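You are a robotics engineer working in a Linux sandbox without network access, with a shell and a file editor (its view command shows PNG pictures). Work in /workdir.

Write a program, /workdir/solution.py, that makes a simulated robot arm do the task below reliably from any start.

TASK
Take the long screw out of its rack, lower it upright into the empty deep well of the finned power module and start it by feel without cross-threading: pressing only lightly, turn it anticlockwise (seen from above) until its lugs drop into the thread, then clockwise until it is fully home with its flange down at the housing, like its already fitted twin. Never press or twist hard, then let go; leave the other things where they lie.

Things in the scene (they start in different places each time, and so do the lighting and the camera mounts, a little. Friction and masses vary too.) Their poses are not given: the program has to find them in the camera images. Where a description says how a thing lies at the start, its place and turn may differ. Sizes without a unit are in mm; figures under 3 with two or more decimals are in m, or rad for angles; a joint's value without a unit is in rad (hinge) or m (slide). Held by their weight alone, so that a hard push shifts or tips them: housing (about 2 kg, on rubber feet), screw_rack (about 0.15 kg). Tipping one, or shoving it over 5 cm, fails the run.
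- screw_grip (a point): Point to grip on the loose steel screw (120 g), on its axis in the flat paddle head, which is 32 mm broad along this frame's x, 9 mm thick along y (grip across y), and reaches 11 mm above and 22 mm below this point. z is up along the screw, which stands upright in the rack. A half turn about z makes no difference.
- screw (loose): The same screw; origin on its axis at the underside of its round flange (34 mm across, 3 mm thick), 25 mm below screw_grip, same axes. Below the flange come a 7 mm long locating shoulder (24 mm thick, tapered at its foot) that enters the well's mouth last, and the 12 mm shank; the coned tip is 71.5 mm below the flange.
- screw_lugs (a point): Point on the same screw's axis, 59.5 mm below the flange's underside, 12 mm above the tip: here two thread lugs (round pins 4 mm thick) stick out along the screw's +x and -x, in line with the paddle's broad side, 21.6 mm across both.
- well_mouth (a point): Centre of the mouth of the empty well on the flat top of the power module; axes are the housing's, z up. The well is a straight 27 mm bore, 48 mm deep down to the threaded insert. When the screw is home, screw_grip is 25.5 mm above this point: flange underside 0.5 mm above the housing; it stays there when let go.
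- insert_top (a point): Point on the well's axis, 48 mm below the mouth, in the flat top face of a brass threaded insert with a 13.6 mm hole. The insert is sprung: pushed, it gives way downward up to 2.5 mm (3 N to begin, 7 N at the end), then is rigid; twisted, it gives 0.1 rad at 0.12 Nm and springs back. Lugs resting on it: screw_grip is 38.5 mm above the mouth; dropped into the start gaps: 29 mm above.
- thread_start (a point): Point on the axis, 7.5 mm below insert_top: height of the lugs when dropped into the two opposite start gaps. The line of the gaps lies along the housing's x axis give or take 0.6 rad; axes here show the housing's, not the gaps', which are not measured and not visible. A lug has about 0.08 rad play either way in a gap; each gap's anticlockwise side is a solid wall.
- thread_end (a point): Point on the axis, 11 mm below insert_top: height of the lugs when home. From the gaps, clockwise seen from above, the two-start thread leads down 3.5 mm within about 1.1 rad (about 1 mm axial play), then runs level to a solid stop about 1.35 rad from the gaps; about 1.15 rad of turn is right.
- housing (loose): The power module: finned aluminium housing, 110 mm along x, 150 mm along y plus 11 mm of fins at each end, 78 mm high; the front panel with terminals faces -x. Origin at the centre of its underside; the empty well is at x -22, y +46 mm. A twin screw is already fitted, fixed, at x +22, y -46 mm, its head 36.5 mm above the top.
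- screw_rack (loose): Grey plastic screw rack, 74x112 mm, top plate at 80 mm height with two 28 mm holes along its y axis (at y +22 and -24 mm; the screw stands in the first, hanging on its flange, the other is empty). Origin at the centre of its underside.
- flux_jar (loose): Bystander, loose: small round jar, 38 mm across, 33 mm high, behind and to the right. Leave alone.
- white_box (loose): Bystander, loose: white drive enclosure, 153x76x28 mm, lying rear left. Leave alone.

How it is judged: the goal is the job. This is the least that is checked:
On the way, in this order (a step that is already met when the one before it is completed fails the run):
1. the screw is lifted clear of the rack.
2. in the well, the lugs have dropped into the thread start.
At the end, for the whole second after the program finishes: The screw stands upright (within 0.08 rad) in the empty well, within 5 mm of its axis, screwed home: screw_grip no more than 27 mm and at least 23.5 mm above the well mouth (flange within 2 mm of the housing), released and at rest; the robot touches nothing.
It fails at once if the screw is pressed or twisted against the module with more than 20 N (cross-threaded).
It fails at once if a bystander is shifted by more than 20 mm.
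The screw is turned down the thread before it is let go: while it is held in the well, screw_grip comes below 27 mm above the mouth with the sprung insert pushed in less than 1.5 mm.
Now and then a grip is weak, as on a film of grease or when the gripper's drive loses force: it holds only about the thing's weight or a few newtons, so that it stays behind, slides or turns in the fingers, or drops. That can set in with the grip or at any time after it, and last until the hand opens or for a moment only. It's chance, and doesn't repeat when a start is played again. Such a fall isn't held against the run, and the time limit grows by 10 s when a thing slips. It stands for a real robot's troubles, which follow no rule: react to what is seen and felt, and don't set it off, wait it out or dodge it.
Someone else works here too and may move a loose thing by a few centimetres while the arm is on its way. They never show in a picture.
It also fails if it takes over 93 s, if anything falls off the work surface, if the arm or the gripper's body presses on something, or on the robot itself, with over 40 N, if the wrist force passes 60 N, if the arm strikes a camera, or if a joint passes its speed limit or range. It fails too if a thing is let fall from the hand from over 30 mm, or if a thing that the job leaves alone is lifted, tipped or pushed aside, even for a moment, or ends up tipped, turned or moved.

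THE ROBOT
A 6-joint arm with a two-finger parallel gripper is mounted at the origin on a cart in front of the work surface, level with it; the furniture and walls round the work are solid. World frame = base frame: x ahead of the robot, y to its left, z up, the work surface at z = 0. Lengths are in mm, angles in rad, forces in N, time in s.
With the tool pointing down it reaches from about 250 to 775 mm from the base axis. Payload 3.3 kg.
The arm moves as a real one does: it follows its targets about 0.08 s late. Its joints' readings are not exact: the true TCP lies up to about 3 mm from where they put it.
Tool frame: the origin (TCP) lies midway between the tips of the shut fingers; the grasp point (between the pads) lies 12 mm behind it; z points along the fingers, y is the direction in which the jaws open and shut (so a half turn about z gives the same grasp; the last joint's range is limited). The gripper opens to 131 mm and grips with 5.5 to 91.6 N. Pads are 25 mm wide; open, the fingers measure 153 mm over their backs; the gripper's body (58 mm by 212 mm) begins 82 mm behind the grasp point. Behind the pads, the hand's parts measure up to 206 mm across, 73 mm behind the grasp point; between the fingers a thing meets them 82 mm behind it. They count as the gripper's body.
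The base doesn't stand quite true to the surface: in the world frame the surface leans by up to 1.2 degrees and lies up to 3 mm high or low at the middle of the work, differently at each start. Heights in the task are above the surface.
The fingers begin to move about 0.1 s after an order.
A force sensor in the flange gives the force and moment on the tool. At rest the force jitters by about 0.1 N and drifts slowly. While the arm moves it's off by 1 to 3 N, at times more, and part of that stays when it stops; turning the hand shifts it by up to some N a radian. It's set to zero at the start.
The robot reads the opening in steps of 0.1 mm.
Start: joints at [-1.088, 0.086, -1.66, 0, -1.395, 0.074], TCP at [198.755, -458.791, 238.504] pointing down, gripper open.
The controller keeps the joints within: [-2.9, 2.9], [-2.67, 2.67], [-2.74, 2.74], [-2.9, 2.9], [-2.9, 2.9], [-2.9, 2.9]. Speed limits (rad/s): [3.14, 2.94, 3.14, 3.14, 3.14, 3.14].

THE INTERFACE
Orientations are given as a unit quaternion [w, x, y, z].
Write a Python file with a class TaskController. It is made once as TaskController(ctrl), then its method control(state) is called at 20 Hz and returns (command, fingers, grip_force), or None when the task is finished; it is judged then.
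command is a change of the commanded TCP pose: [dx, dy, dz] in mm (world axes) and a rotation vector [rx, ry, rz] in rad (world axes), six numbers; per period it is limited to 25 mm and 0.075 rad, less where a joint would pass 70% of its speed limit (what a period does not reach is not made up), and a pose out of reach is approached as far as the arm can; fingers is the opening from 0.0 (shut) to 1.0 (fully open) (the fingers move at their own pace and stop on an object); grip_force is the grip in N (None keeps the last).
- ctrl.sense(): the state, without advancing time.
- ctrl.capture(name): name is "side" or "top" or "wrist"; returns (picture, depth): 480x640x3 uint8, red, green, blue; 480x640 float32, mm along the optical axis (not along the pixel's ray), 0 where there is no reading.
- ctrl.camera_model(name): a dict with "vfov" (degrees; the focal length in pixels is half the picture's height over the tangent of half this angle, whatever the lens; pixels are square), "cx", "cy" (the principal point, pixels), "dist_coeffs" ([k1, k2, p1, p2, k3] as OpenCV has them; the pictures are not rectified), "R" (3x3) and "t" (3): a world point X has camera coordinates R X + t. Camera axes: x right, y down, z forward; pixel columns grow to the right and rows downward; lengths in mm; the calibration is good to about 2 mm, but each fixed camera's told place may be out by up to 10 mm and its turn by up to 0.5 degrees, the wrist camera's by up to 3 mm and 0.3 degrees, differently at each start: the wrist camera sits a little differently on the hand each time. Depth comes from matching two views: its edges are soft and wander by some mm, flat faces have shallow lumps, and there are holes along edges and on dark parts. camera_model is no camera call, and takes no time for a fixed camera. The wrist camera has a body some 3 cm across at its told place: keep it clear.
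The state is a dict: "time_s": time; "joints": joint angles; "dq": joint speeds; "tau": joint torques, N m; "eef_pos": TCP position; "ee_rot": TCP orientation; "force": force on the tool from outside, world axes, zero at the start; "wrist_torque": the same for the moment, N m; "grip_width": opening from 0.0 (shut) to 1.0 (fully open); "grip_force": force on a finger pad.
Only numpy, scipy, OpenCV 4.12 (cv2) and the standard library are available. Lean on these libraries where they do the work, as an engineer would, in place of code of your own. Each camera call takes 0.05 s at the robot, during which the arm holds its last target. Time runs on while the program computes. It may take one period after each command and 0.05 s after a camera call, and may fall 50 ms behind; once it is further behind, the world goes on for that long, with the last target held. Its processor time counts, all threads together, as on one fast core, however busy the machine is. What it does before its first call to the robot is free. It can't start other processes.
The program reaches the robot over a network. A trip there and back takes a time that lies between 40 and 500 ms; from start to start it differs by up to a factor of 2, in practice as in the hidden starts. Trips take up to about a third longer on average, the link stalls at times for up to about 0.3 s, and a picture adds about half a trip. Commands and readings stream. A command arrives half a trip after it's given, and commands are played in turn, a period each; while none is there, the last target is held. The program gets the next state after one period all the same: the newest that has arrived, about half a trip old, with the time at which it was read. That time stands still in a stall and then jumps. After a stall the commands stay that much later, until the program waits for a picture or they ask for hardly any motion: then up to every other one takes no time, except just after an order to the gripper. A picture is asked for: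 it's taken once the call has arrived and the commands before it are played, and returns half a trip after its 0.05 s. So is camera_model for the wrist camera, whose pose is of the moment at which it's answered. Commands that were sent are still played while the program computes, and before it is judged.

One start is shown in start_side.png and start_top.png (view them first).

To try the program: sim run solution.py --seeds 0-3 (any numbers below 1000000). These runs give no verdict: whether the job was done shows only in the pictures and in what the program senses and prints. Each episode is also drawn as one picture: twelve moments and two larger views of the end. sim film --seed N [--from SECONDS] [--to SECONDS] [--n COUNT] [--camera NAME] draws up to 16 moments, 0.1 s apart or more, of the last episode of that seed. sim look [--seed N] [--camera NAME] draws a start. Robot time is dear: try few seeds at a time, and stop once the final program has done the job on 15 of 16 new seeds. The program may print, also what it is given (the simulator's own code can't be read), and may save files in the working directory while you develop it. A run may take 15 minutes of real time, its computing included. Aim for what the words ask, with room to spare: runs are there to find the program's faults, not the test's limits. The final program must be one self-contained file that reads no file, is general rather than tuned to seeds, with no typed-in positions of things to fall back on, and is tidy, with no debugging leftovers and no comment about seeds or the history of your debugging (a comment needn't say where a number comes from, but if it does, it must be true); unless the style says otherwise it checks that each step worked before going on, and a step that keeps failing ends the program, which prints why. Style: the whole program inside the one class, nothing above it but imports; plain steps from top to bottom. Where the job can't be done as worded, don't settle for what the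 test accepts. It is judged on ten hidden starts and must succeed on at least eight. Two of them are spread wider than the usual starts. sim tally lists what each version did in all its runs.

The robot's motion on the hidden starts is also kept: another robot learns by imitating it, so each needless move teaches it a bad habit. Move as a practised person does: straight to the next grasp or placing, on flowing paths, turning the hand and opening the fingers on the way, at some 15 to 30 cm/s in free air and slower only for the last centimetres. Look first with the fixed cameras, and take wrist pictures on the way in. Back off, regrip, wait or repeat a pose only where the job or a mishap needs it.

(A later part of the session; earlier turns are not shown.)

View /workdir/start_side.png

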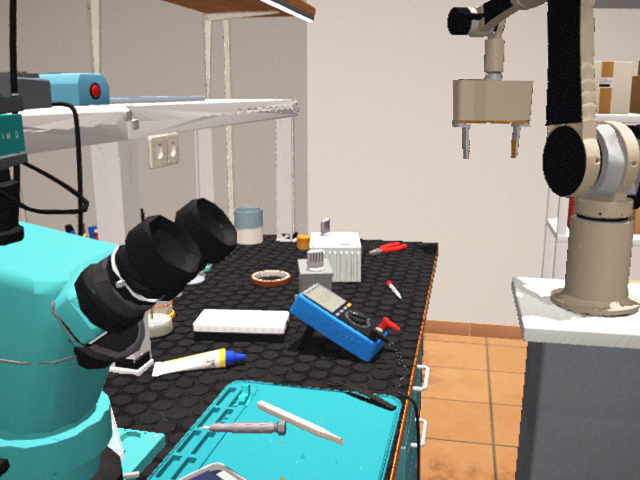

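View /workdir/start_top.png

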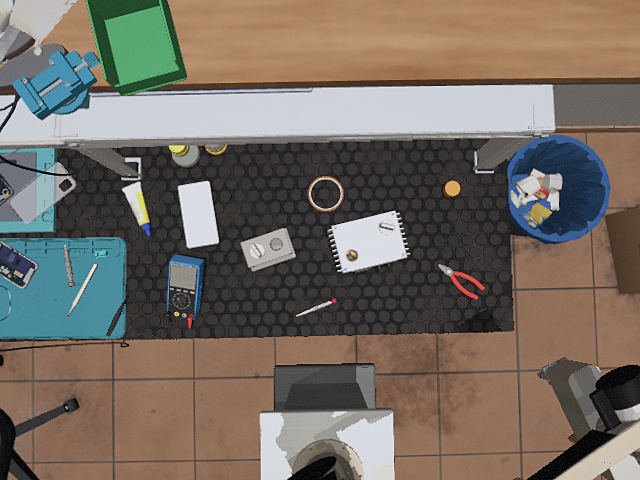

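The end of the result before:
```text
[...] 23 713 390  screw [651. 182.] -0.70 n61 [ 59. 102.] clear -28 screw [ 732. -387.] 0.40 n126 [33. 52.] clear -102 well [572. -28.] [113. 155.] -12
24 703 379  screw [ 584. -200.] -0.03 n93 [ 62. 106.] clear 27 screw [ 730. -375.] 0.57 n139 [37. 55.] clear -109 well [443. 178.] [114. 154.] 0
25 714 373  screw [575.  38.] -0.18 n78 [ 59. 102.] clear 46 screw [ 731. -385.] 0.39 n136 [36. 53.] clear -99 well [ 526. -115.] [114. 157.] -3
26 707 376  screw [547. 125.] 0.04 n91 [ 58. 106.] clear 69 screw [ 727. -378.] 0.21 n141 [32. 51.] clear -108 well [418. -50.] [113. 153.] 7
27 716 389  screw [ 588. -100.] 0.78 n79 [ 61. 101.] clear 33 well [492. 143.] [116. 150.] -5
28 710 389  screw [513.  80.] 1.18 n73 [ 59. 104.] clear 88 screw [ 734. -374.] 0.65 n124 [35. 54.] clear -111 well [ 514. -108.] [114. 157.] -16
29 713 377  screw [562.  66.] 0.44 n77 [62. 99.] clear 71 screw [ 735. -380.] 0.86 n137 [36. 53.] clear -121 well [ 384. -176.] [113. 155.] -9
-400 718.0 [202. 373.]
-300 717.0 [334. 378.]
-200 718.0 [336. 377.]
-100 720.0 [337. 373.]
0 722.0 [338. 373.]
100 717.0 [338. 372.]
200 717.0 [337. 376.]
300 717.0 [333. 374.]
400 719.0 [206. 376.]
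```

```bash
cd /workdir; cat > solution.py <<'E'
import cv2
import numpy as np
from scipy.interpolate import BSpline
from scipy.optimize import least_squares
from scipy.spatial.transform import Rotation


class TaskController:
    """Takes the screw from its rack, starts it in the well by feel and turns it home.

    The job is a generator that yields one command a period. A pose is
    [x, y, z, yaw] of the screw's grip point (of the grasp point while the hand is
    empty), with the hand square to the work surface. Units are mm, rad, N and s.
    """

    DT = 0.05
    # The hand.
    OPENING = 131.0
    APPROACH_GAP = 42.0
    GRIP_FORCE = 35.0
    GRASP_POINT = np.array([0.0, 0.0, -12.0])
    FINGER_FRONT = 11.0       # tool x of the finger faces that the wrist camera sees
    SENSOR_TO_TIP = 0.30      # m, lever from the force sensor to the screw's tip
    # The things: heights above the surface.
    RACK_TOP, HOUSING_TOP = 80.0, 78.0
    TWIN_FROM_WELL = np.array([44.0, -92.0])
    # The screw: lengths from its grip point.
    HEAD_TOP, FLANGE, TIP = 11.0, 25.0, 96.5
    # Heights of the grip point above the well's mouth.
    RESTING, DROPPED, HOME = 38.5, 29.0, 25.5
    GAP_RANGE, THREAD_RAMP, THREAD_TURN = 0.6, 1.1, 1.15

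    def __init__(self, ctrl):
        self.ctrl = ctrl
        self.state = None
        self.gap = self.OPENING
        self.square = Rotation.identity()     # turns world z into the surface's normal
        self.hold = self.GRASP_POINT.copy()   # the grip point in the tool frame
        self.hold_pitch = 0.0                 # the screw's tilt between the pads
        self.holding = False
        self.camera_error = np.zeros(3)
        self.shelf_edge, self.shelf_under = np.inf, np.inf
        self.rays = {}
        self.steps = self.job()

    def control(self, state):
        self.state = state
        try:
            return next(self.steps, None)
        except RuntimeError as reason:
            print("Stopped:", reason)
            return None

    # ------------------------------------------------------------------ the job

    def job(self):
        self.start()
        self.survey()
        yield from self.pick_from_rack()
        yield from self.carry_to_well()
        yield from self.lower_into_well()
        yield from self.find_thread_start()
        yield from self.turn_home()
        yield from self.let_go()

    def pick_from_rack(self):
        self.gap = self.APPROACH_GAP
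        for _ in range(4):
            view = self.beside(self.screw, back=20, up=65)
            yield from self.move([view])
            cloud = yield from self.wrist_picture()
            seen = self.see_screw(cloud)
            if seen is None:
                raise RuntimeError("no screw")
            shift = np.linalg.norm(seen[:2] - self.screw[:2])
            self.screw = seen
            if shift < 45:
                break
        yield from self.move([self.beside(self.screw, up=35), self.screw], speed=150)
        self.gap = 0.0
        yield from self.wait_for_fingers()
        self.holding = True

    def carry_to_well(self):
        clear = self.HOUSING_TOP + self.HOME + self.HEAD_TOP + 15 + self.TIP
        view = self.beside(self.in_well(self.TIP + 25, self.entry_yaw()), back=22)
        lifted = self.beside(self.screw, up=clear - self.RACK_TOP - self.FLANGE)
        over = self.beside(view, up=clear - self.HOUSING_TOP - self.TIP - 25)
        yield from self.move([self.beside(self.screw, up=80), lifted,
                              lifted + (over - lifted) * 40 / np.linalg.norm((over - lifted)[:3]), over, view])
        cloud = yield from self.wrist_picture()
        self.see_hold(cloud)
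        if not self.see_well(cloud):
            raise RuntimeError("no well")

    def lower_into_well(self):
        yaw = self.entry_yaw()
        yield from self.move([self.in_well(self.TIP + 14, yaw), self.in_well(self.TIP, yaw),
                              self.in_well(self.RESTING + 12, yaw)], speed=70, end_speed=15)
        self.height, self.slide = self.RESTING + 12, np.zeros(2)
        self.tare()
        while self.feel()[0] < 3.0:
            self.height -= self.DT * (15 if self.height > self.RESTING + 4 else 4)
            yield self.well_step(yaw)
            if self.height < 30:
                raise RuntimeError("no contact")
        self.touch = self.seen_height()
        self.height = self.touch - 1.2
        for _ in range(8):
            yield self.well_step(yaw)

    def find_thread_start(self):
        yaw = self.pose[3]
        while self.feel()[0] > 1.5:
            yaw += 0.35 * self.DT
            yield self.well_step(yaw)
            if yaw > self.housing_yaw + 0.9:
                raise RuntimeError("no gap")
        self.gap_yaw = self.seen_yaw() + 0.06
        goal = self.touch - 9.5
        while self.feel()[0] < 3.0 and self.height > goal - 2:
            yaw += np.clip(self.gap_yaw - yaw, -0.02, 0.02)
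            self.height -= self.DT * (15 if self.height > goal + 2 else 4)
            yield self.well_step(yaw)
        self.floor = self.seen_height()

    def turn_home(self):
        for turn in np.linspace(0, self.THREAD_TURN, 45):
            self.height = self.floor + 0.3 - 3.5 * min(turn / self.THREAD_RAMP, 1)
            yield self.well_step(self.gap_yaw - turn)
        for _ in range(8):
            yield self.well_step(self.pose[3])

    def let_go(self):
        self.gap, self.holding = self.APPROACH_GAP, False
        yield from self.wait_for_fingers()
        yield from self.move([self.beside(self.pose, up=30), self.beside(self.pose, back=10, up=55)])
        cloud = yield from self.wrist_picture()
        h = self.heights(cloud)
        near = np.linalg.norm(cloud[..., :2] - self.well[:2], axis=-1)
        print("head", np.median(h[(near < 6) & (h < 125)]) - np.median(h[(near > 20) & (near < 30) & (abs(h - 78) < 5)]))

    # ------------------------------------------------------------ in the well

    def entry_yaw(self):
        return self.housing_yaw - self.GAP_RANGE - 0.2

    def in_well(self, height, yaw):
        return np.append(self.well + self.square.apply([0, 0, height]), yaw)

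    def tare(self):
        self.zero = (self.state["force"].copy(), self.state["wrist_torque"].copy())

    def feel(self):
        """Push along the well's axis, twist about it and side force at the screw's tip."""
        force = self.square.inv().apply(self.state["force"] - self.zero[0])
        moment = self.square.inv().apply(self.state["wrist_torque"] - self.zero[1])
        return force[2], moment[2], np.array([-moment[1], moment[0]]) / self.SENSOR_TO_TIP

    def seen_height(self):
        grip = self.state["eef_pos"] + self.hand_turn().apply(self.hold)
        return self.square.inv().apply(grip - self.well)[2]

    def seen_yaw(self):
        x = (self.square.inv() * self.hand_turn()).apply([1, 0, 0])
        return self.pose[3] + self.wrap(np.arctan2(x[1], x[0]) - self.pose[3], 2 * np.pi)

    def well_step(self, yaw):
        pose = self.in_well(self.height, yaw)
        pose[:2] += self.slide
        return self.command(pose)

    # ------------------------------------------------------------------ moving

    def start(self):
        self.sent_pos, self.sent_turn = self.state["eef_pos"].copy(), self.hand_turn()
        x = self.sent_turn.apply([1, 0, 0])
        self.pose = np.append(self.sent_pos + self.sent_turn.apply(self.hold), np.arctan2(x[1], x[0]))
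        self.wrist = self.ctrl.camera_model("wrist")
        self.mount_turn = self.sent_turn.inv().as_matrix() @ self.wrist["R"].T
        self.mount_pos = self.sent_turn.inv().apply(-self.wrist["R"].T @ self.wrist["t"] - self.sent_pos)

    def hand_turn(self):
        return Rotation.from_quat(np.roll(self.state["ee_rot"], -1))

    def width(self):
        return self.state["grip_width"] * self.OPENING

    @staticmethod
    def wrap(angle, period):
        return (angle + period / 2) % period - period / 2

    @staticmethod
    def ease(u):
        u = np.clip(u, 0, 1)
        return u * u * (3 - 2 * u)

    def beside(self, pose, back=0.0, up=0.0):
        """The pose raised, and drawn back from the wrist camera's side."""
        return pose + np.append(self.square.apply([-back * np.cos(pose[3]), -back * np.sin(pose[3]), up]), 0)

    def hand_poses(self, poses):
        """TCP positions and turns for poses; near the shelf the hand leans back to clear it."""
        yaw = poses[:, 3]
        turn = self.square * Rotation.from_euler("z", yaw[:, None]) * Rotation.from_euler("XY", [np.pi, -self.hold_pitch])
        pos = poses[:, :3] - turn.apply(self.hold)
        camera = turn.apply(self.mount_pos)[:, 0] + 18
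        body = 29 * abs(np.cos(yaw)) + 106 * abs(np.sin(yaw))
        overhang = pos[:, 0] + np.maximum(camera, body) + 20 - self.shelf_edge
        at_shelf = self.ease((pos[:, 2] + 220 - self.shelf_under) / 18)
        lean = Rotation.from_euler("y", -(np.clip(overhang / 270, 0, 0.3) * at_shelf)[:, None])
        pivot = np.c_[pos[:, :2], np.full(len(pos), self.HOUSING_TOP - 15)]
        return pivot + lean.apply(pos - pivot), lean * turn

    def command(self, pose):
        self.pose = np.array(pose, float)
        pos, turn = self.hand_poses(self.pose[None])
        shift, spin = pos[0] - self.sent_pos, (turn[0] * self.sent_turn.inv()).as_rotvec()
        shift *= min(1, 20 / max(np.linalg.norm(shift), 1e-9))
        spin *= min(1, 0.07 / max(np.linalg.norm(spin), 1e-9))
        self.sent_pos, self.sent_turn = self.sent_pos + shift, Rotation.from_rotvec(spin) * self.sent_turn
        return np.r_[shift, spin], self.gap / self.OPENING, self.GRIP_FORCE

    def move(self, corners, speed=280.0, end_speed=0.0):
        """A smooth path from the present pose that rounds the corners and ends on the last."""
        points = np.array([self.pose, *corners])
        degree = min(2, len(corners))
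        knots = np.r_[np.zeros(degree), np.linspace(0, 1, len(points) - degree + 1), np.ones(degree)]
        path = BSpline(knots, points, degree)
        u = np.linspace(0, 1, 200)
        pos, turn = self.hand_poses(path(u))
        spin = (turn[1:] * turn[:-1].inv()).as_rotvec()
        steps = np.c_[np.diff(pos, axis=0), spin * [500, 500, 230]]
        length = np.linalg.norm(steps, axis=1) + 1e-6
        bend = np.linalg.norm(np.diff(steps / length[:, None], axis=0), axis=1) / length[1:]
        accel = 600.0
        v = np.r_[0, np.clip(np.sqrt(2 * accel / (bend + 1e-9)), 30, speed), end_speed]
        for i in range(len(length)):
            v[i + 1] = min(v[i + 1], np.sqrt(v[i] ** 2 + 2 * accel * length[i]))
        for i in reversed(range(len(length))):
            v[i] = min(v[i], np.sqrt(v[i + 1] ** 2 + 1.4 * accel * length[i]))
        times = np.r_[0, np.cumsum(2 * length / (v[1:] + v[:-1]))]
        for t in np.linspace(0, times[-1], int(times[-1] / self.DT) + 2)[1:]:
            yield self.command(path(np.interp(t, times, u)))

    def wait_for_fingers(self):
        for _ in range(40):
            yield self.command(self.pose)
            if self.gap > 0 and self.width() > 25:
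                return
            if self.gap == 0 and (self.state["grip_force"] > 2 or self.width() < 4):
                return

    # ------------------------------------------------------------------ seeing

    def points(self, name, model, depth):
        """The depth picture as points in the camera's frame; NaN where there is no reading."""
        if name not in self.rays:
            f = 240 / np.tan(np.radians(model["vfov"]) / 2)
            matrix = np.array([[f, 0, model["cx"]], [0, f, model["cy"]], [0, 0, 1]])
            pixels = np.dstack(np.meshgrid(np.arange(640.0), np.arange(480.0))).reshape(-1, 1, 2)
            flat = cv2.undistortPoints(pixels, matrix, np.asarray(model["dist_coeffs"], float))
            self.rays[name] = np.dstack([flat.reshape(480, 640, 2), np.ones((480, 640))]).astype(np.float32)
        return self.rays[name] * np.where(depth > 0, depth, np.nan)[..., None]

    def wrist_picture(self):
        """World points seen by the wrist camera; self.near keeps them in the tool frame."""
        for _ in range(2):
            yield self.command(self.pose)
        _, depth = self.ctrl.capture("wrist")
        self.state = self.ctrl.sense()
        near = cv2.transform(self.points("wrist", self.wrist, depth), np.c_[self.mount_turn, self.mount_pos])
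        self.calibrate_on_fingers(near)
        self.near = near - self.camera_error.astype(np.float32)
        turn = self.hand_turn()
        self.eye = self.state["eef_pos"] + turn.apply(self.mount_pos - self.camera_error)
        return cv2.transform(self.near, np.c_[turn.as_matrix(), self.state["eef_pos"]])

    def calibrate_on_fingers(self, near):
        """The wrist camera's sideways error, from where it sees the open fingers."""
        if self.holding or self.width() < 25:
            return
        pads = near[(abs(near[..., 2] + 27) < 13) & (abs(near[..., 0]) < 18)]
        found = []
        for side in (1, -1):
            finger = pads[abs(pads[:, 1] * side - self.width() / 2 - 4) < 10]
            face = finger[abs(finger[:, 0]) < 6, 1]
            if len(face) < 10:
                return
            inner = np.median(face)
            front = finger[abs((finger[:, 1] - inner) * side - 5) < 2, 0]
            if len(front) < 10:
                return
            found.append([np.median(front) - self.FINGER_FRONT, inner, 0])
        self.camera_error = np.mean(found, axis=0)

    @staticmethod
    def fit_plane(points, plane, tolerances):
        """Refines z = a x + b y + c on the points that lie ever closer to it."""
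        terms = np.c_[points[:, :2], np.ones(len(points))]
        for tolerance in tolerances:
            close = abs(terms @ plane - points[:, 2]) < tolerance
            if close.sum() < 100:
                break
            plane = np.linalg.lstsq(terms[close], points[close, 2], rcond=None)[0]
        return plane

    def fit_surface(self, cloud, tolerances):
        points = cloud[::4, ::4].reshape(-1, 3)
        reach = np.linalg.norm(points[:, :2], axis=1)
        self.surface = self.fit_plane(points[(reach < 800) & (points[:, 0] > 300)], self.surface, tolerances)

    def square_up(self):
        self.square = Rotation.from_rotvec([self.surface[1], -self.surface[0], 0])

    def heights(self, cloud):
        return cloud[..., 2] - cloud[..., 0] * self.surface[0] - cloud[..., 1] * self.surface[1] - self.surface[2]

    def on_surface(self, xy, height):
        return np.array([*xy, self.surface @ [*xy, 1] + height])

    @staticmethod
    def blobs(mask, least):
        count, labels, stats, _ = cv2.connectedComponentsWithStats(mask.astype(np.uint8))
        return [labels == i for i in range(1, count) if stats[i, cv2.CC_STAT_AREA] >= least]

    @staticmethod
    def long_axis(xy):
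        axis = np.linalg.eigh(np.cov(xy.T))[1][:, 1]
        return np.arctan2(axis[1], axis[0])

    def survey(self):
        """Finds the surface, the shelf, the screw and the well with the top camera."""
        model = self.ctrl.camera_model("top")
        for _ in range(3):
            _, depth = self.ctrl.capture("top")
            cloud = cv2.transform(self.points("top", model, depth), np.c_[model["R"].T, -model["R"].T @ model["t"]])
            self.surface = np.zeros(3)
            self.fit_surface(cloud, (35, 15, 8, 5, 4))
            h = self.heights(cloud)
            in_reach = (cloud[..., 0] > 250) & (np.hypot(cloud[..., 0], cloud[..., 1]) < 850)
            shelf = in_reach & (h > 250) & (h < 500) & (abs(cloud[..., 1]) < 300)
            if shelf.sum() > 200:
                self.shelf_edge = np.percentile(cloud[shelf, 0], 1)
                self.shelf_under = np.median(h[shelf]) - 42
            rack, housing = [], []
            for blob in self.blobs(in_reach & (h > 60) & (h < 135), 300):
                xy, top = cloud[blob][:, :2], h[blob]
                centre, size, _ = cv2.minAreaRect(xy)
                head = xy[top > 95]
                if len(head) < 15 or np.mean(abs(top - 79) < 7) < 0.5:
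                    continue
                unflat = np.mean(abs(top - 79) > 7) * 50
                rack.append((np.linalg.norm(np.sort(size) - [60, 103]) + unflat, head))
                housing.append((np.linalg.norm(np.sort(size) - [114, 155]) + unflat, head, centre))
            if rack:
                rack, housing = min(rack, key=lambda r: r[0]), min(housing, key=lambda r: r[0])
                if rack[0] < 50 and housing[0] < 50:
                    break
        else:
            raise RuntimeError("the top camera does not show the rack with its screw and the housing")
        self.screw = np.append(self.on_surface(rack[1].mean(0), self.RACK_TOP + self.FLANGE),
                               self.wrap(self.long_axis(rack[1]), np.pi))
        twin = housing[1].mean(0)
        self.place_well(self.on_surface(2 * np.array(housing[2]) - twin, self.HOUSING_TOP), twin)

    def place_well(self, mouth, twin):
        self.well, self.twin = mouth, twin
        line = twin - mouth[:2]
        self.housing_yaw = self.wrap(np.arctan2(line[1], line[0]) - np.arctan2(*self.TWIN_FROM_WELL[::-1]), np.pi)

    def see_heads(self, cloud):
        """Poses of the grip points of all upright screws whose heads are in full view."""
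        h = self.heights(cloud)
        heads = []
        for blob in self.blobs((h > 104) & (h < 135) & (self.near[..., 2] > 6), 150):
            points = cloud[blob]
            top = np.percentile(points[:, 2], 75)
            xy = points[points[:, 2] > top - 3, :2]
            yaw = self.long_axis(xy)
            axes = np.array([[np.cos(yaw), np.sin(yaw)], [-np.sin(yaw), np.cos(yaw)]])
            low, high = np.percentile(xy @ axes.T, [2, 98], axis=0)
            if 26 < (high - low)[0] < 36 and (high - low)[1] < 14:
                heads.append(np.array([*((low + high) / 2 @ axes), top - self.HEAD_TOP, yaw]))
        return heads

    def see_screw(self, cloud):
        self.fit_surface(cloud, (25, 10, 4, 2.5))
        heads = [p for p in self.see_heads(cloud)
                 if np.linalg.norm(p[:2] - self.screw[:2]) < np.linalg.norm(p[:2] - self.twin)]
        if not heads:
            return None
        self.square_up()
        head = min(heads, key=lambda p: np.linalg.norm(p[:2] - self.screw[:2]))
        head[3] = self.pose[3] + self.wrap(head[3] - self.pose[3], np.pi)
        return head

    def see_hold(self, cloud):
        """Fits the screw's outline, seen from the side, to the points between the pads."""
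        points = self.near[(abs(self.near[..., 1]) < 2.2) & (abs(self.near[..., 0]) < 45) & (abs(self.near[..., 2] - 25) < 65)]
        x, z = points[:, 0], points[:, 2]
        top = np.median(z[(abs(x) < 8) & (z < 0)])
        front = np.median(x[(z > top + 5) & (z < top + 28)]) - 16
        shank = np.median(x[(z > top + 72) & (z < top + 88)]) - 6
        print("hold", top, front, shank)
        self.pose[:3] += self.sent_turn.apply(np.array([front, 0, top + self.HEAD_TOP]) - self.hold)
        self.hold = np.array([front, 0, top + self.HEAD_TOP])

    def see_well(self, cloud):
        """Fits the housing's top face and the round mouth in it; the twin gives the yaw."""
        h = self.heights(cloud)
        around = np.linalg.norm(cloud[..., :2] - self.well[:2], axis=-1) < 110
        plane = self.fit_plane(cloud[around & (abs(h - self.HOUSING_TOP) < 10)][::3],
                               self.surface + [0, 0, self.HOUSING_TOP], (10, 4, 2, 1.5))
        old = self.surface
        self.fit_surface(cloud, (10, 4, 2.5))
        print("planes", old.round(4), self.surface.round(4), plane.round(4))
        above = cloud[..., 2] - cloud[..., 0] * plane[0] - cloud[..., 1] * plane[1] - plane[2]
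        eye = self.eye[2] - plane @ [*self.eye[:2], 1]
        flat = self.eye[:2] + (cloud[..., :2] - self.eye[:2]) * (eye / (eye - above))[..., None]
        twins = [p[:2] for p in self.see_heads(cloud) if np.linalg.norm(p[:2] - self.twin) < 70]
        face = abs(above) < 2.5
        for blob in self.blobs((above < -2.5) & (above > -70) & around, 300):
            xy = flat[blob]
            centre, radius = cv2.minEnclosingCircle(xy.astype(np.float32))
            if not 11 < radius < 17:
                continue
            grown = cv2.dilate(blob.astype(np.uint8), np.ones((3, 3), np.uint8)) > 0
            rim = flat[grown & face]
            fit = least_squares(lambda c: np.linalg.norm(rim - c[:2], axis=1) - c[2], [*centre, 13.5],
                                loss="soft_l1", f_scale=0.4).x
            twin = [t for t in twins if abs(np.linalg.norm(t - fit[:2]) - 102) < 6]
            print("well", self.well.round(1), fit.round(2), len(rim), twin, self.housing_yaw)
            if twin:
                self.place_well(np.array([*fit[:2], plane @ [*fit[:2], 1]]), twin[0])
                self.square_up()
                return True
        return False
E
cat > dev/wrap.py <<'E'

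import pickle as _pk
_Base = TaskController
class _Spy:
    def __init__(s,c,o): s.c=c; s.o=o
    def sense(s): return s.c.sense()
    def camera_model(s,n): return s.c.camera_model(n)
    def capture(s,n):
        r=s.c.capture(n); s.o.pics.append((n,r,s.c.sense(),s.c.camera_model(n) if n!='wrist' else None)); return r
class TaskController(_Base):
    def __init__(s,c):
        s.pics=[]; s.log=[]; s.last=None
        _Base.__init__(s,_Spy(c,s))
    def control(s,st):
        try: r=_Base.control(s,st)
        except Exception:
            import traceback; print(traceback.format_exc()); r=None
        g=s.steps; names=[]
        while g is not None and hasattr(g,'gi_code'): names.append(g.gi_code.co_name); g=g.gi_yieldfrom
        ph='/'.join(names[1:])
        if ph!=s.last and VERBOSE: print('  %.2f %s'%(st['time_s'],ph))
        s.last=ph
        try: f=s.feel(); ex=(s.seen_height(),s.seen_yaw()-s.housing_yaw,f[0],f[1],*f[2],s.height,s.pose[3]-s.housing_yaw,*s.slide)
        except Exception: ex=None
        s.log.append((st,ph,s.pose.copy(),ex))
        if r is None:
            _pk.dump((s.log,s.pics,{k:v for k,v in s.__dict__.items() if k in('wrist','mount_turn','mount_pos','camera_error','well','hold','surface','housing_yaw','screw','twin')}),open('dev/r_%d.pkl'%SEED,'wb'))
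        return r
E
cat > dev/run.sh <<'E'
#!/bin/bash
# usage: run.sh seeds...
cd /workdir
one(){ (cat ${SRC:-solution.py}; echo "SEED=$1; VERBOSE=${V:-0}"; cat dev/wrap.py; cat ${EXTRA:-/dev/null}) > dev/t_$1.py; sim run dev/t_$1.py --seeds $1 > dev/o_$1.txt 2>&1; rm dev/t_$1.py; }
for s in "$@"; do one $s; cat dev/o_$s.txt | grep -v '^1 run'; done
E
chmod +x dev/run.sh
cat > dev/tr.py <<'E'
import pickle,sys,numpy as np
log,pics,info=pickle.load(open(f'/workdir/dev/r_{sys.argv[1]}.pkl','rb'))
step=int(sys.argv[2]) if len(sys.argv)>2 else 2
t0=float(sys.argv[3]) if len(sys.argv)>3 else 0; t1=float(sys.argv[4]) if len(sys.argv)>4 else 999
for st,ph,p,ex in log[::step]:
    if not t0<=st['time_s']<=t1: continue
    if ex is not None: print('%.2f %-22s h %.2f yaw %.3f fz %5.2f tz %6.3f side %5.2f %5.2f | cmd %.2f %.3f sl %.2f %.2f'%(st['time_s'],ph[-22:],*ex),'w %.1f g %.0f'%(st['grip_width']*131,st['grip_force']))
    elif len(sys.argv)>3: print('%.2f %-22s'%(st['time_s'],ph[-22:]),st['eef_pos'].round(1),st['force'].round(1),st['wrist_torque'].round(2),'w %.1f g %.0f'%(st['grip_width']*131,st['grip_force']))
E
V=1 dev/run.sh 0; python3 dev/tr.py 0 1
```

```text
seed 0: ran (1.66 s, 0.05 s of it while the program computed)
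  peaks (forces smoothed over 0.04 s; joint_speed as a share of its limit): {'wrist_N': 0.03, 'joint_speed': 0.0}
  printed:
    Traceback (most recent call last):
      File "/workdir/dev/t_0.py", line 454, in control
        try: r=_Base.control(s,st)
               ~~~~~~~~~~~~~^^^^^^
      File "/workdir/dev/t_0.py", line 49, in control
        return next(self.steps, None)
      File "/workdir/dev/t_0.py", line 58, in job
        self.survey()
        ~~~~~~~~~~~^^
      File "/workdir/dev/t_0.py", line 349, in survey
        centre, size, _ = cv2.minAreaRect(xy)
                          ~~~~~~~~~~~~~~~^^^^
    cv2.error: OpenCV(4.12.0) /io/opencv/modules/imgproc/src/convhull.cpp:143: error: (-215:Assertion failed) total >= 0 && (depth == CV_32F || depth == CV_32S) in function 'convexHull'
    
    
      0.00
```

```bash
cd /workdir; sed -i 's/cv2.minAreaRect(xy)/cv2.minAreaRect(np.ascontiguousarray(xy, np.float32))/' solution.py; V=1 dev/run.sh 0; python3 dev/tr.py 0 1
```

```text
seed 0: ran (15.47 s, 0.1 s of it while the program computed)
  peaks (forces smoothed over 0.04 s; joint_speed as a share of its limit): {'wrist_N': 2.95, 'joint_speed': 0.2}
  printed:
      0.00 pick_from_rack/move
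      3.96 pick_from_rack/wrist_picture
      4.07 pick_from_rack/move
      5.17 pick_from_rack/wait_for_fingers
      5.61 carry_to_well/move
      8.68 carry_to_well/wrist_picture
    hold -23.123167 -0.7654495 -0.7106228
    planes [-0.0081  0.0173  5.7399] [5.000e-04 1.830e-02 2.874e+00] [2.00000e-03 1.63000e-02 7.99712e+01]
    well [ 541.1 -154.    87. ] [ 536.84 -152.22   14.64] 139 [array([ 550.80498698, -252.91803522])] -0.24792165809715372
      8.77 lower_into_well/move
      10.41 lower_into_well
    Stopped: no contact
      14.03 
seed 0 drawn, picture: /workdir/pics/film_34_0.png
10.41 lower_into_well        h 60.04 yaw -0.802 fz  0.00 tz  0.000 side -0.00  0.00 | cmd 49.75 -0.800 sl 0.00 0.00 w 8.8 g 35
10.45 lower_into_well        h 57.21 yaw -0.802 fz -0.79 tz  0.015 side  0.03  0.05 | cmd 49.00 -0.800 sl 0.00 0.00 w 8.8 g 35
10.50 lower_into_well        h 54.06 yaw -0.802 fz -0.03 tz -0.001 side  0.06  0.04 | cmd 48.25 -0.800 sl 0.00 0.00 w 8.8 g 35
10.55 lower_into_well        h 51.59 yaw -0.802 fz -0.50 tz  0.007 side  0.00  0.06 | cmd 47.50 -0.800 sl 0.00 0.00 w 8.8 g 35
10.61 lower_into_well        h 49.96 yaw -0.802 fz -0.72 tz  0.004 side  0.10  0.05 | cmd 46.75 -0.800 sl 0.00 0.00 w 8.8 g 35
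10.63 lower_into_well        h 49.62 yaw -0.802 fz -0.21 tz -0.002 side  0.02  0.02 | cmd 46.00 -0.800 sl 0.00 0.00 w 8.8 g 35
10.70 lower_into_well        h 49.09 yaw -0.802 fz  0.20 tz  0.009 side  0.07  0.00 | cmd 45.25 -0.800 sl 0.00 0.00 w 8.8 g 35
10.74 lower_into_well        h 48.81 yaw -0.802 fz  0.18 tz  0.007 side  0.06  0.02 | cmd 44.50 -0.800 sl 0.00 0.00 w 8.8 g 35
10.80 lower_into_well        h 48.19 yaw -0.801 fz  0.03 tz -0.001 side  0.09  0.05 | cmd 43.75 -0.800 sl 0.00 0.00 w 8.8 g 35
10.82 lower_into_well        h 47.87 yaw -0.801 fz  0.02 tz  0.003 side  0.02  0.03 | cmd 43.00 -0.800 sl 0.00 0.00 w 8.8 g 35
10.90 lower_into_well        h 46.67 yaw -0.801 fz -0.08 tz  0.004 side  0.04  0.05 | cmd 42.25 -0.800 sl 0.00 0.00 w 8.8 g 35
10.95 lower_into_well        h 45.81 yaw -0.801 fz -0.43 tz  0.002 side -0.01  0.04 | cmd 42.05 -0.800 sl 0.00 0.00 w 8.8 g 35
10.99 lower_into_well        h 45.10 yaw -0.801 fz -0.67 tz  0.012 side -0.02  0.03 | cmd 41.85 -0.800 sl 0.00 0.00 w 8.8 g 35
11.04 lower_into_well        h 44.28 yaw -0.800 fz -0.28 tz  0.020 side -0.00  0.00 | cmd 41.65 -0.800 sl 0.00 0.00 w 8.8 g 35
11.11 lower_into_well        h 43.21 yaw -0.800 fz -0.70 tz  0.012 side  0.03  0.02 | cmd 41.45 -0.800 sl 0.00 0.00 w 8.8 g 35
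11.16 lower_into_well        h 42.58 yaw -0.800 fz -0.74 tz  0.019 side  0.00  0.02 | cmd 41.25 -0.800 sl 0.00 0.00 w 8.8 g 35
11.20 lower_into_well        h 42.26 yaw -0.800 fz -0.74 tz -0.005 side -0.02  0.02 | cmd 41.05 -0.800 sl 0.00 0.00 w 8.8 g 35
11.26 lower_into_well        h 42.07 yaw -0.800 fz -0.42 tz  0.006 side  0.02  0.00 | cmd 40.85 -0.800 sl 0.00 0.00 w 8.8 g 35
11.31 lower_into_well        h 41.98 yaw -0.800 fz -0.58 tz  0.007 side  0.01  0.00 | cmd 40.65 -0.800 sl 0.00 0.00 w 8.8 g 35
11.35 lower_into_well        h 41.89 yaw -0.800 fz -0.48 tz  0.014 side -0.11  0.06 | cmd 40.45 -0.800 sl 0.00 0.00 w 8.8 g 35
11.40 lower_into_well        h 41.72 yaw -0.800 fz -0.23 tz  0.014 side -0.08  0.05 | cmd 40.25 -0.800 sl 0.00 0.00 w 8.8 g 35
11.44 lower_into_well        h 41.58 yaw -0.800 fz -0.75 tz -0.004 side -0.15  0.04 | cmd 40.05 -0.800 sl 0.00 0.00 w 8.8 g 35
11.51 lower_into_well        h 41.28 yaw -0.800 fz -0.79 tz  0.004 side -0.11  0.01 | cmd 39.85 -0.800 sl 0.00 0.00 w 8.8 g 35
11.56 lower_into_well        h 41.07 yaw -0.800 fz -0.24 tz  0.005 side -0.10  0.05 | cmd 39.65 -0.800 sl 0.00 0.00 w 8.8 g 35
11.60 lower_into_well        h 40.88 yaw -0.800 fz -0.39 tz  0.013 side -0.07  0.04 | cmd 39.45 -0.800 sl 0.00 0.00 w 8.8 g 35
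11.66 lower_into_well        h 40.63 yaw -0.800 fz -0.05 tz  0.003 side -0.08  0.02 | cmd 39.25 -0.800 sl 0.00 0.00 w 8.8 g 35
11.71 lower_into_well        h 40.41 yaw -0.800 fz -0.06 tz  0.006 side -0.04  0.01 | cmd 39.05 -0.800 sl 0.00 0.00 w 8.8 g 35
11.76 lower_into_well        h 40.21 yaw -0.800 fz -0.15 tz  0.002 side -0.09 -0.04 | cmd 38.85 -0.800 sl 0.00 0.00 w 8.8 g 35
11.80 lower_into_well        h 40.02 yaw -0.800 fz -0.17 tz  0.006 side -0.06 -0.01 | cmd 38.65 -0.800 sl 0.00 0.00 w 8.8 g 35
11.86 lower_into_well        h 39.78 yaw -0.800 fz -0.08 tz  0.007 side -0.08 -0.05 | cmd 38.45 -0.800 sl 0.00 0.00 w 8.8 g 35
11.90 lower_into_well        h 39.61 yaw -0.800 fz -0.47 tz  0.007 side -0.05 -0.04 | cmd 38.25 -0.800 sl 0.00 0.00 w 8.8 g 35
11.95 lower_into_well        h 39.43 yaw -0.800 fz -0.62 tz  0.015 side -0.06 -0.00 | cmd 38.05 -0.800 sl 0.00 0.00 w 8.8 g 35
12.00 lower_into_well        h 39.24 yaw -0.800 fz -0.19 tz  0.015 side -0.07 -0.03 | cmd 37.85 -0.800 sl 0.00 0.00 w 8.8 g 35
12.05 lower_into_well        h 39.06 yaw -0.800 fz -0.03 tz  0.006 side -0.14 -0.07 | cmd 37.65 -0.800 sl 0.00 0.00 w 8.8 g 35
12.10 lower_into_well        h 38.90 yaw -0.800 fz  0.36 tz  0.004 side -0.34 -0.10 | cmd 37.45 -0.800 sl 0.00 0.00 w 8.8 g 35
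12.15 lower_into_well        h 38.74 yaw -0.800 fz  0.87 tz  0.006 side -0.41 -0.19 | cmd 37.25 -0.800 sl 0.00 0.00 w 8.8 g 35
12.20 lower_into_well        h 38.56 yaw -0.800 fz  1.34 tz  0.015 side -0.59 -0.26 | cmd 37.05 -0.800 sl 0.00 0.00 w 8.8 g 35
12.26 lower_into_well        h 38.34 yaw -0.800 fz  1.44 tz  0.019 side -0.72 -0.33 | cmd 36.85 -0.800 sl 0.00 0.00 w 8.8 g 35
12.31 lower_into_well        h 38.14 yaw -0.800 fz  1.58 tz  0.032 side -0.77 -0.33 | cmd 36.65 -0.800 sl 0.00 0.00 w 8.8 g 35
12.35 lower_into_well        h 37.96 yaw -0.800 fz  1.71 tz  0.038 side -0.71 -0.28 | cmd 36.45 -0.800 sl 0.00 0.00 w 8.8 g 35
12.39 lower_into_well        h 37.79 yaw -0.800 fz  2.00 tz  0.020 side -0.74 -0.18 | cmd 36.25 -0.800 sl 0.00 0.00 w 8.8 g 35
12.45 lower_into_well        h 37.56 yaw -0.800 fz  2.42 tz  0.025 side -0.73 -0.20 | cmd 36.05 -0.800 sl 0.00 0.00 w 8.8 g 35
12.48 lower_into_well        h 37.44 yaw -0.800 fz  2.56 tz  0.021 side -0.71 -0.15 | cmd 35.85 -0.800 sl 0.00 0.00 w 8.8 g 35
12.54 lower_into_well        h 37.20 yaw -0.800 fz  2.57 tz  0.028 side -0.86 -0.38 | cmd 35.65 -0.800 sl 0.00 0.00 w 8.8 g 35
12.59 lower_into_well        h 37.01 yaw -0.800 fz  2.70 tz  0.040 side -1.10 -0.58 | cmd 35.45 -0.800 sl 0.00 0.00 w 8.8 g 35
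12.65 lower_into_well        h 36.74 yaw -0.800 fz  2.80 tz  0.062 side -1.29 -0.64 | cmd 35.25 -0.800 sl 0.00 0.00 w 8.8 g 35
12.70 lower_into_well        h 36.48 yaw -0.800 fz  1.93 tz  0.070 side -1.36 -0.70 | cmd 35.05 -0.800 sl 0.00 0.00 w 8.8 g 35
12.76 lower_into_well        h 36.10 yaw -0.800 fz  1.68 tz  0.068 side -1.18 -0.61 | cmd 34.85 -0.800 sl 0.00 0.00 w 8.8 g 35
12.78 lower_into_well        h 35.97 yaw -0.800 fz  1.54 tz  0.071 side -1.15 -0.59 | cmd 34.65 -0.800 sl 0.00 0.00 w 8.8 g 35
12.83 lower_into_well        h 35.71 yaw -0.800 fz  1.62 tz  0.063 side -1.17 -0.56 | cmd 34.45 -0.800 sl 0.00 0.00 w 8.8 g 35
12.88 lower_into_well        h 35.51 yaw -0.800 fz  1.47 tz  0.061 side -1.26 -0.56 | cmd 34.25 -0.800 sl 0.00 0.00 w 8.8 g 35
12.95 lower_into_well        h 35.28 yaw -0.800 fz  1.42 tz  0.065 side -1.33 -0.59 | cmd 34.05 -0.800 sl 0.00 0.00 w 8.8 g 35
13.00 lower_into_well        h 35.11 yaw -0.800 fz  1.34 tz  0.062 side -1.35 -0.56 | cmd 33.85 -0.800 sl 0.00 0.00 w 8.8 g 35
13.05 lower_into_well        h 34.94 yaw -0.800 fz  1.45 tz  0.064 side -1.37 -0.62 | cmd 33.65 -0.800 sl 0.00 0.00 w 8.8 g 35
13.10 lower_into_well        h 34.76 yaw -0.800 fz  0.95 tz  0.076 side -1.42 -0.78 | cmd 33.45 -0.800 sl 0.00 0.00 w 8.8 g 35
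13.15 lower_into_well        h 34.55 yaw -0.800 fz  0.92 tz  0.054 side -1.56 -1.03 | cmd 33.25 -0.800 sl 0.00 0.00 w 8.8 g 35
13.19 lower_into_well        h 34.34 yaw -0.800 fz  0.62 tz  0.050 side -1.57 -1.02 | cmd 33.05 -0.800 sl 0.00 0.00 w 8.8 g 35
13.24 lower_into_well        h 34.10 yaw -0.800 fz -0.07 tz  0.042 side -1.52 -0.92 | cmd 32.85 -0.800 sl 0.00 0.00 w 8.8 g 35
13.30 lower_into_well        h 33.80 yaw -0.800 fz -1.01 tz  0.039 side -1.48 -0.88 | cmd 32.65 -0.800 sl 0.00 0.00 w 8.8 g 35
13.36 lower_into_well        h 33.52 yaw -0.800 fz -1.01 tz  0.045 side -1.42 -0.69 | cmd 32.45 -0.800 sl 0.00 0.00 w 8.8 g 35
13.38 lower_into_well        h 33.45 yaw -0.800 fz -1.31 tz  0.038 side -1.35 -0.63 | cmd 32.25 -0.800 sl 0.00 0.00 w 8.8 g 35
13.44 lower_into_well        h 33.16 yaw -0.800 fz -1.42 tz  0.020 side -1.24 -0.49 | cmd 32.05 -0.800 sl 0.00 0.00 w 8.8 g 35
13.50 lower_into_well        h 33.00 yaw -0.800 fz -0.67 tz  0.024 side -1.52 -0.64 | cmd 31.85 -0.800 sl 0.00 0.00 w 8.8 g 35
13.54 lower_into_well        h 32.90 yaw -0.800 fz -0.81 tz  0.022 side -1.55 -0.65 | cmd 31.65 -0.800 sl 0.00 0.00 w 8.8 g 35
13.58 lower_into_well        h 32.79 yaw -0.800 fz -0.91 tz  0.027 side -1.54 -0.70 | cmd 31.45 -0.800 sl 0.00 0.00 w 8.8 g 35
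13.64 lower_into_well        h 32.56 yaw -0.800 fz -1.55 tz  0.012 side -1.52 -0.74 | cmd 31.25 -0.800 sl 0.00 0.00 w 8.8 g 35
13.70 lower_into_well        h 32.34 yaw -0.800 fz -1.25 tz  0.011 side -1.41 -0.62 | cmd 31.05 -0.800 sl 0.00 0.00 w 8.8 g 35
13.75 lower_into_well        h 32.16 yaw -0.800 fz -1.13 tz  0.017 side -1.25 -0.57 | cmd 30.85 -0.800 sl 0.00 0.00 w 8.8 g 35
13.80 lower_into_well        h 32.01 yaw -0.800 fz -1.00 tz  0.006 side -1.08 -0.45 | cmd 30.65 -0.800 sl 0.00 0.00 w 8.8 g 35
13.85 lower_into_well        h 31.85 yaw -0.800 fz -0.75 tz  0.008 side -1.08 -0.42 | cmd 30.45 -0.800 sl 0.00 0.00 w 8.8 g 35
13.90 lower_into_well        h 31.68 yaw -0.800 fz -0.27 tz  0.019 side -1.15 -0.39 | cmd 30.25 -0.800 sl 0.00 0.00 w 8.8 g 35
13.95 lower_into_well        h 31.54 yaw -0.800 fz  0.02 tz  0.010 side -1.12 -0.34 | cmd 30.05 -0.800 sl 0.00 0.00 w 8.8 g 35
14.00 lower_into_well        h 31.38 yaw -0.800 fz  0.28 tz  0.011 side -1.19 -0.30 | cmd 29.85 -0.800 sl 0.00 0.00 w 8.8 g 35
14.03                        h 31.26 yaw -0.800 fz  0.22 tz  0.006 side -1.18 -0.23 | cmd 29.85 -0.800 sl 0.00 0.00 w 8.8 g 35
```

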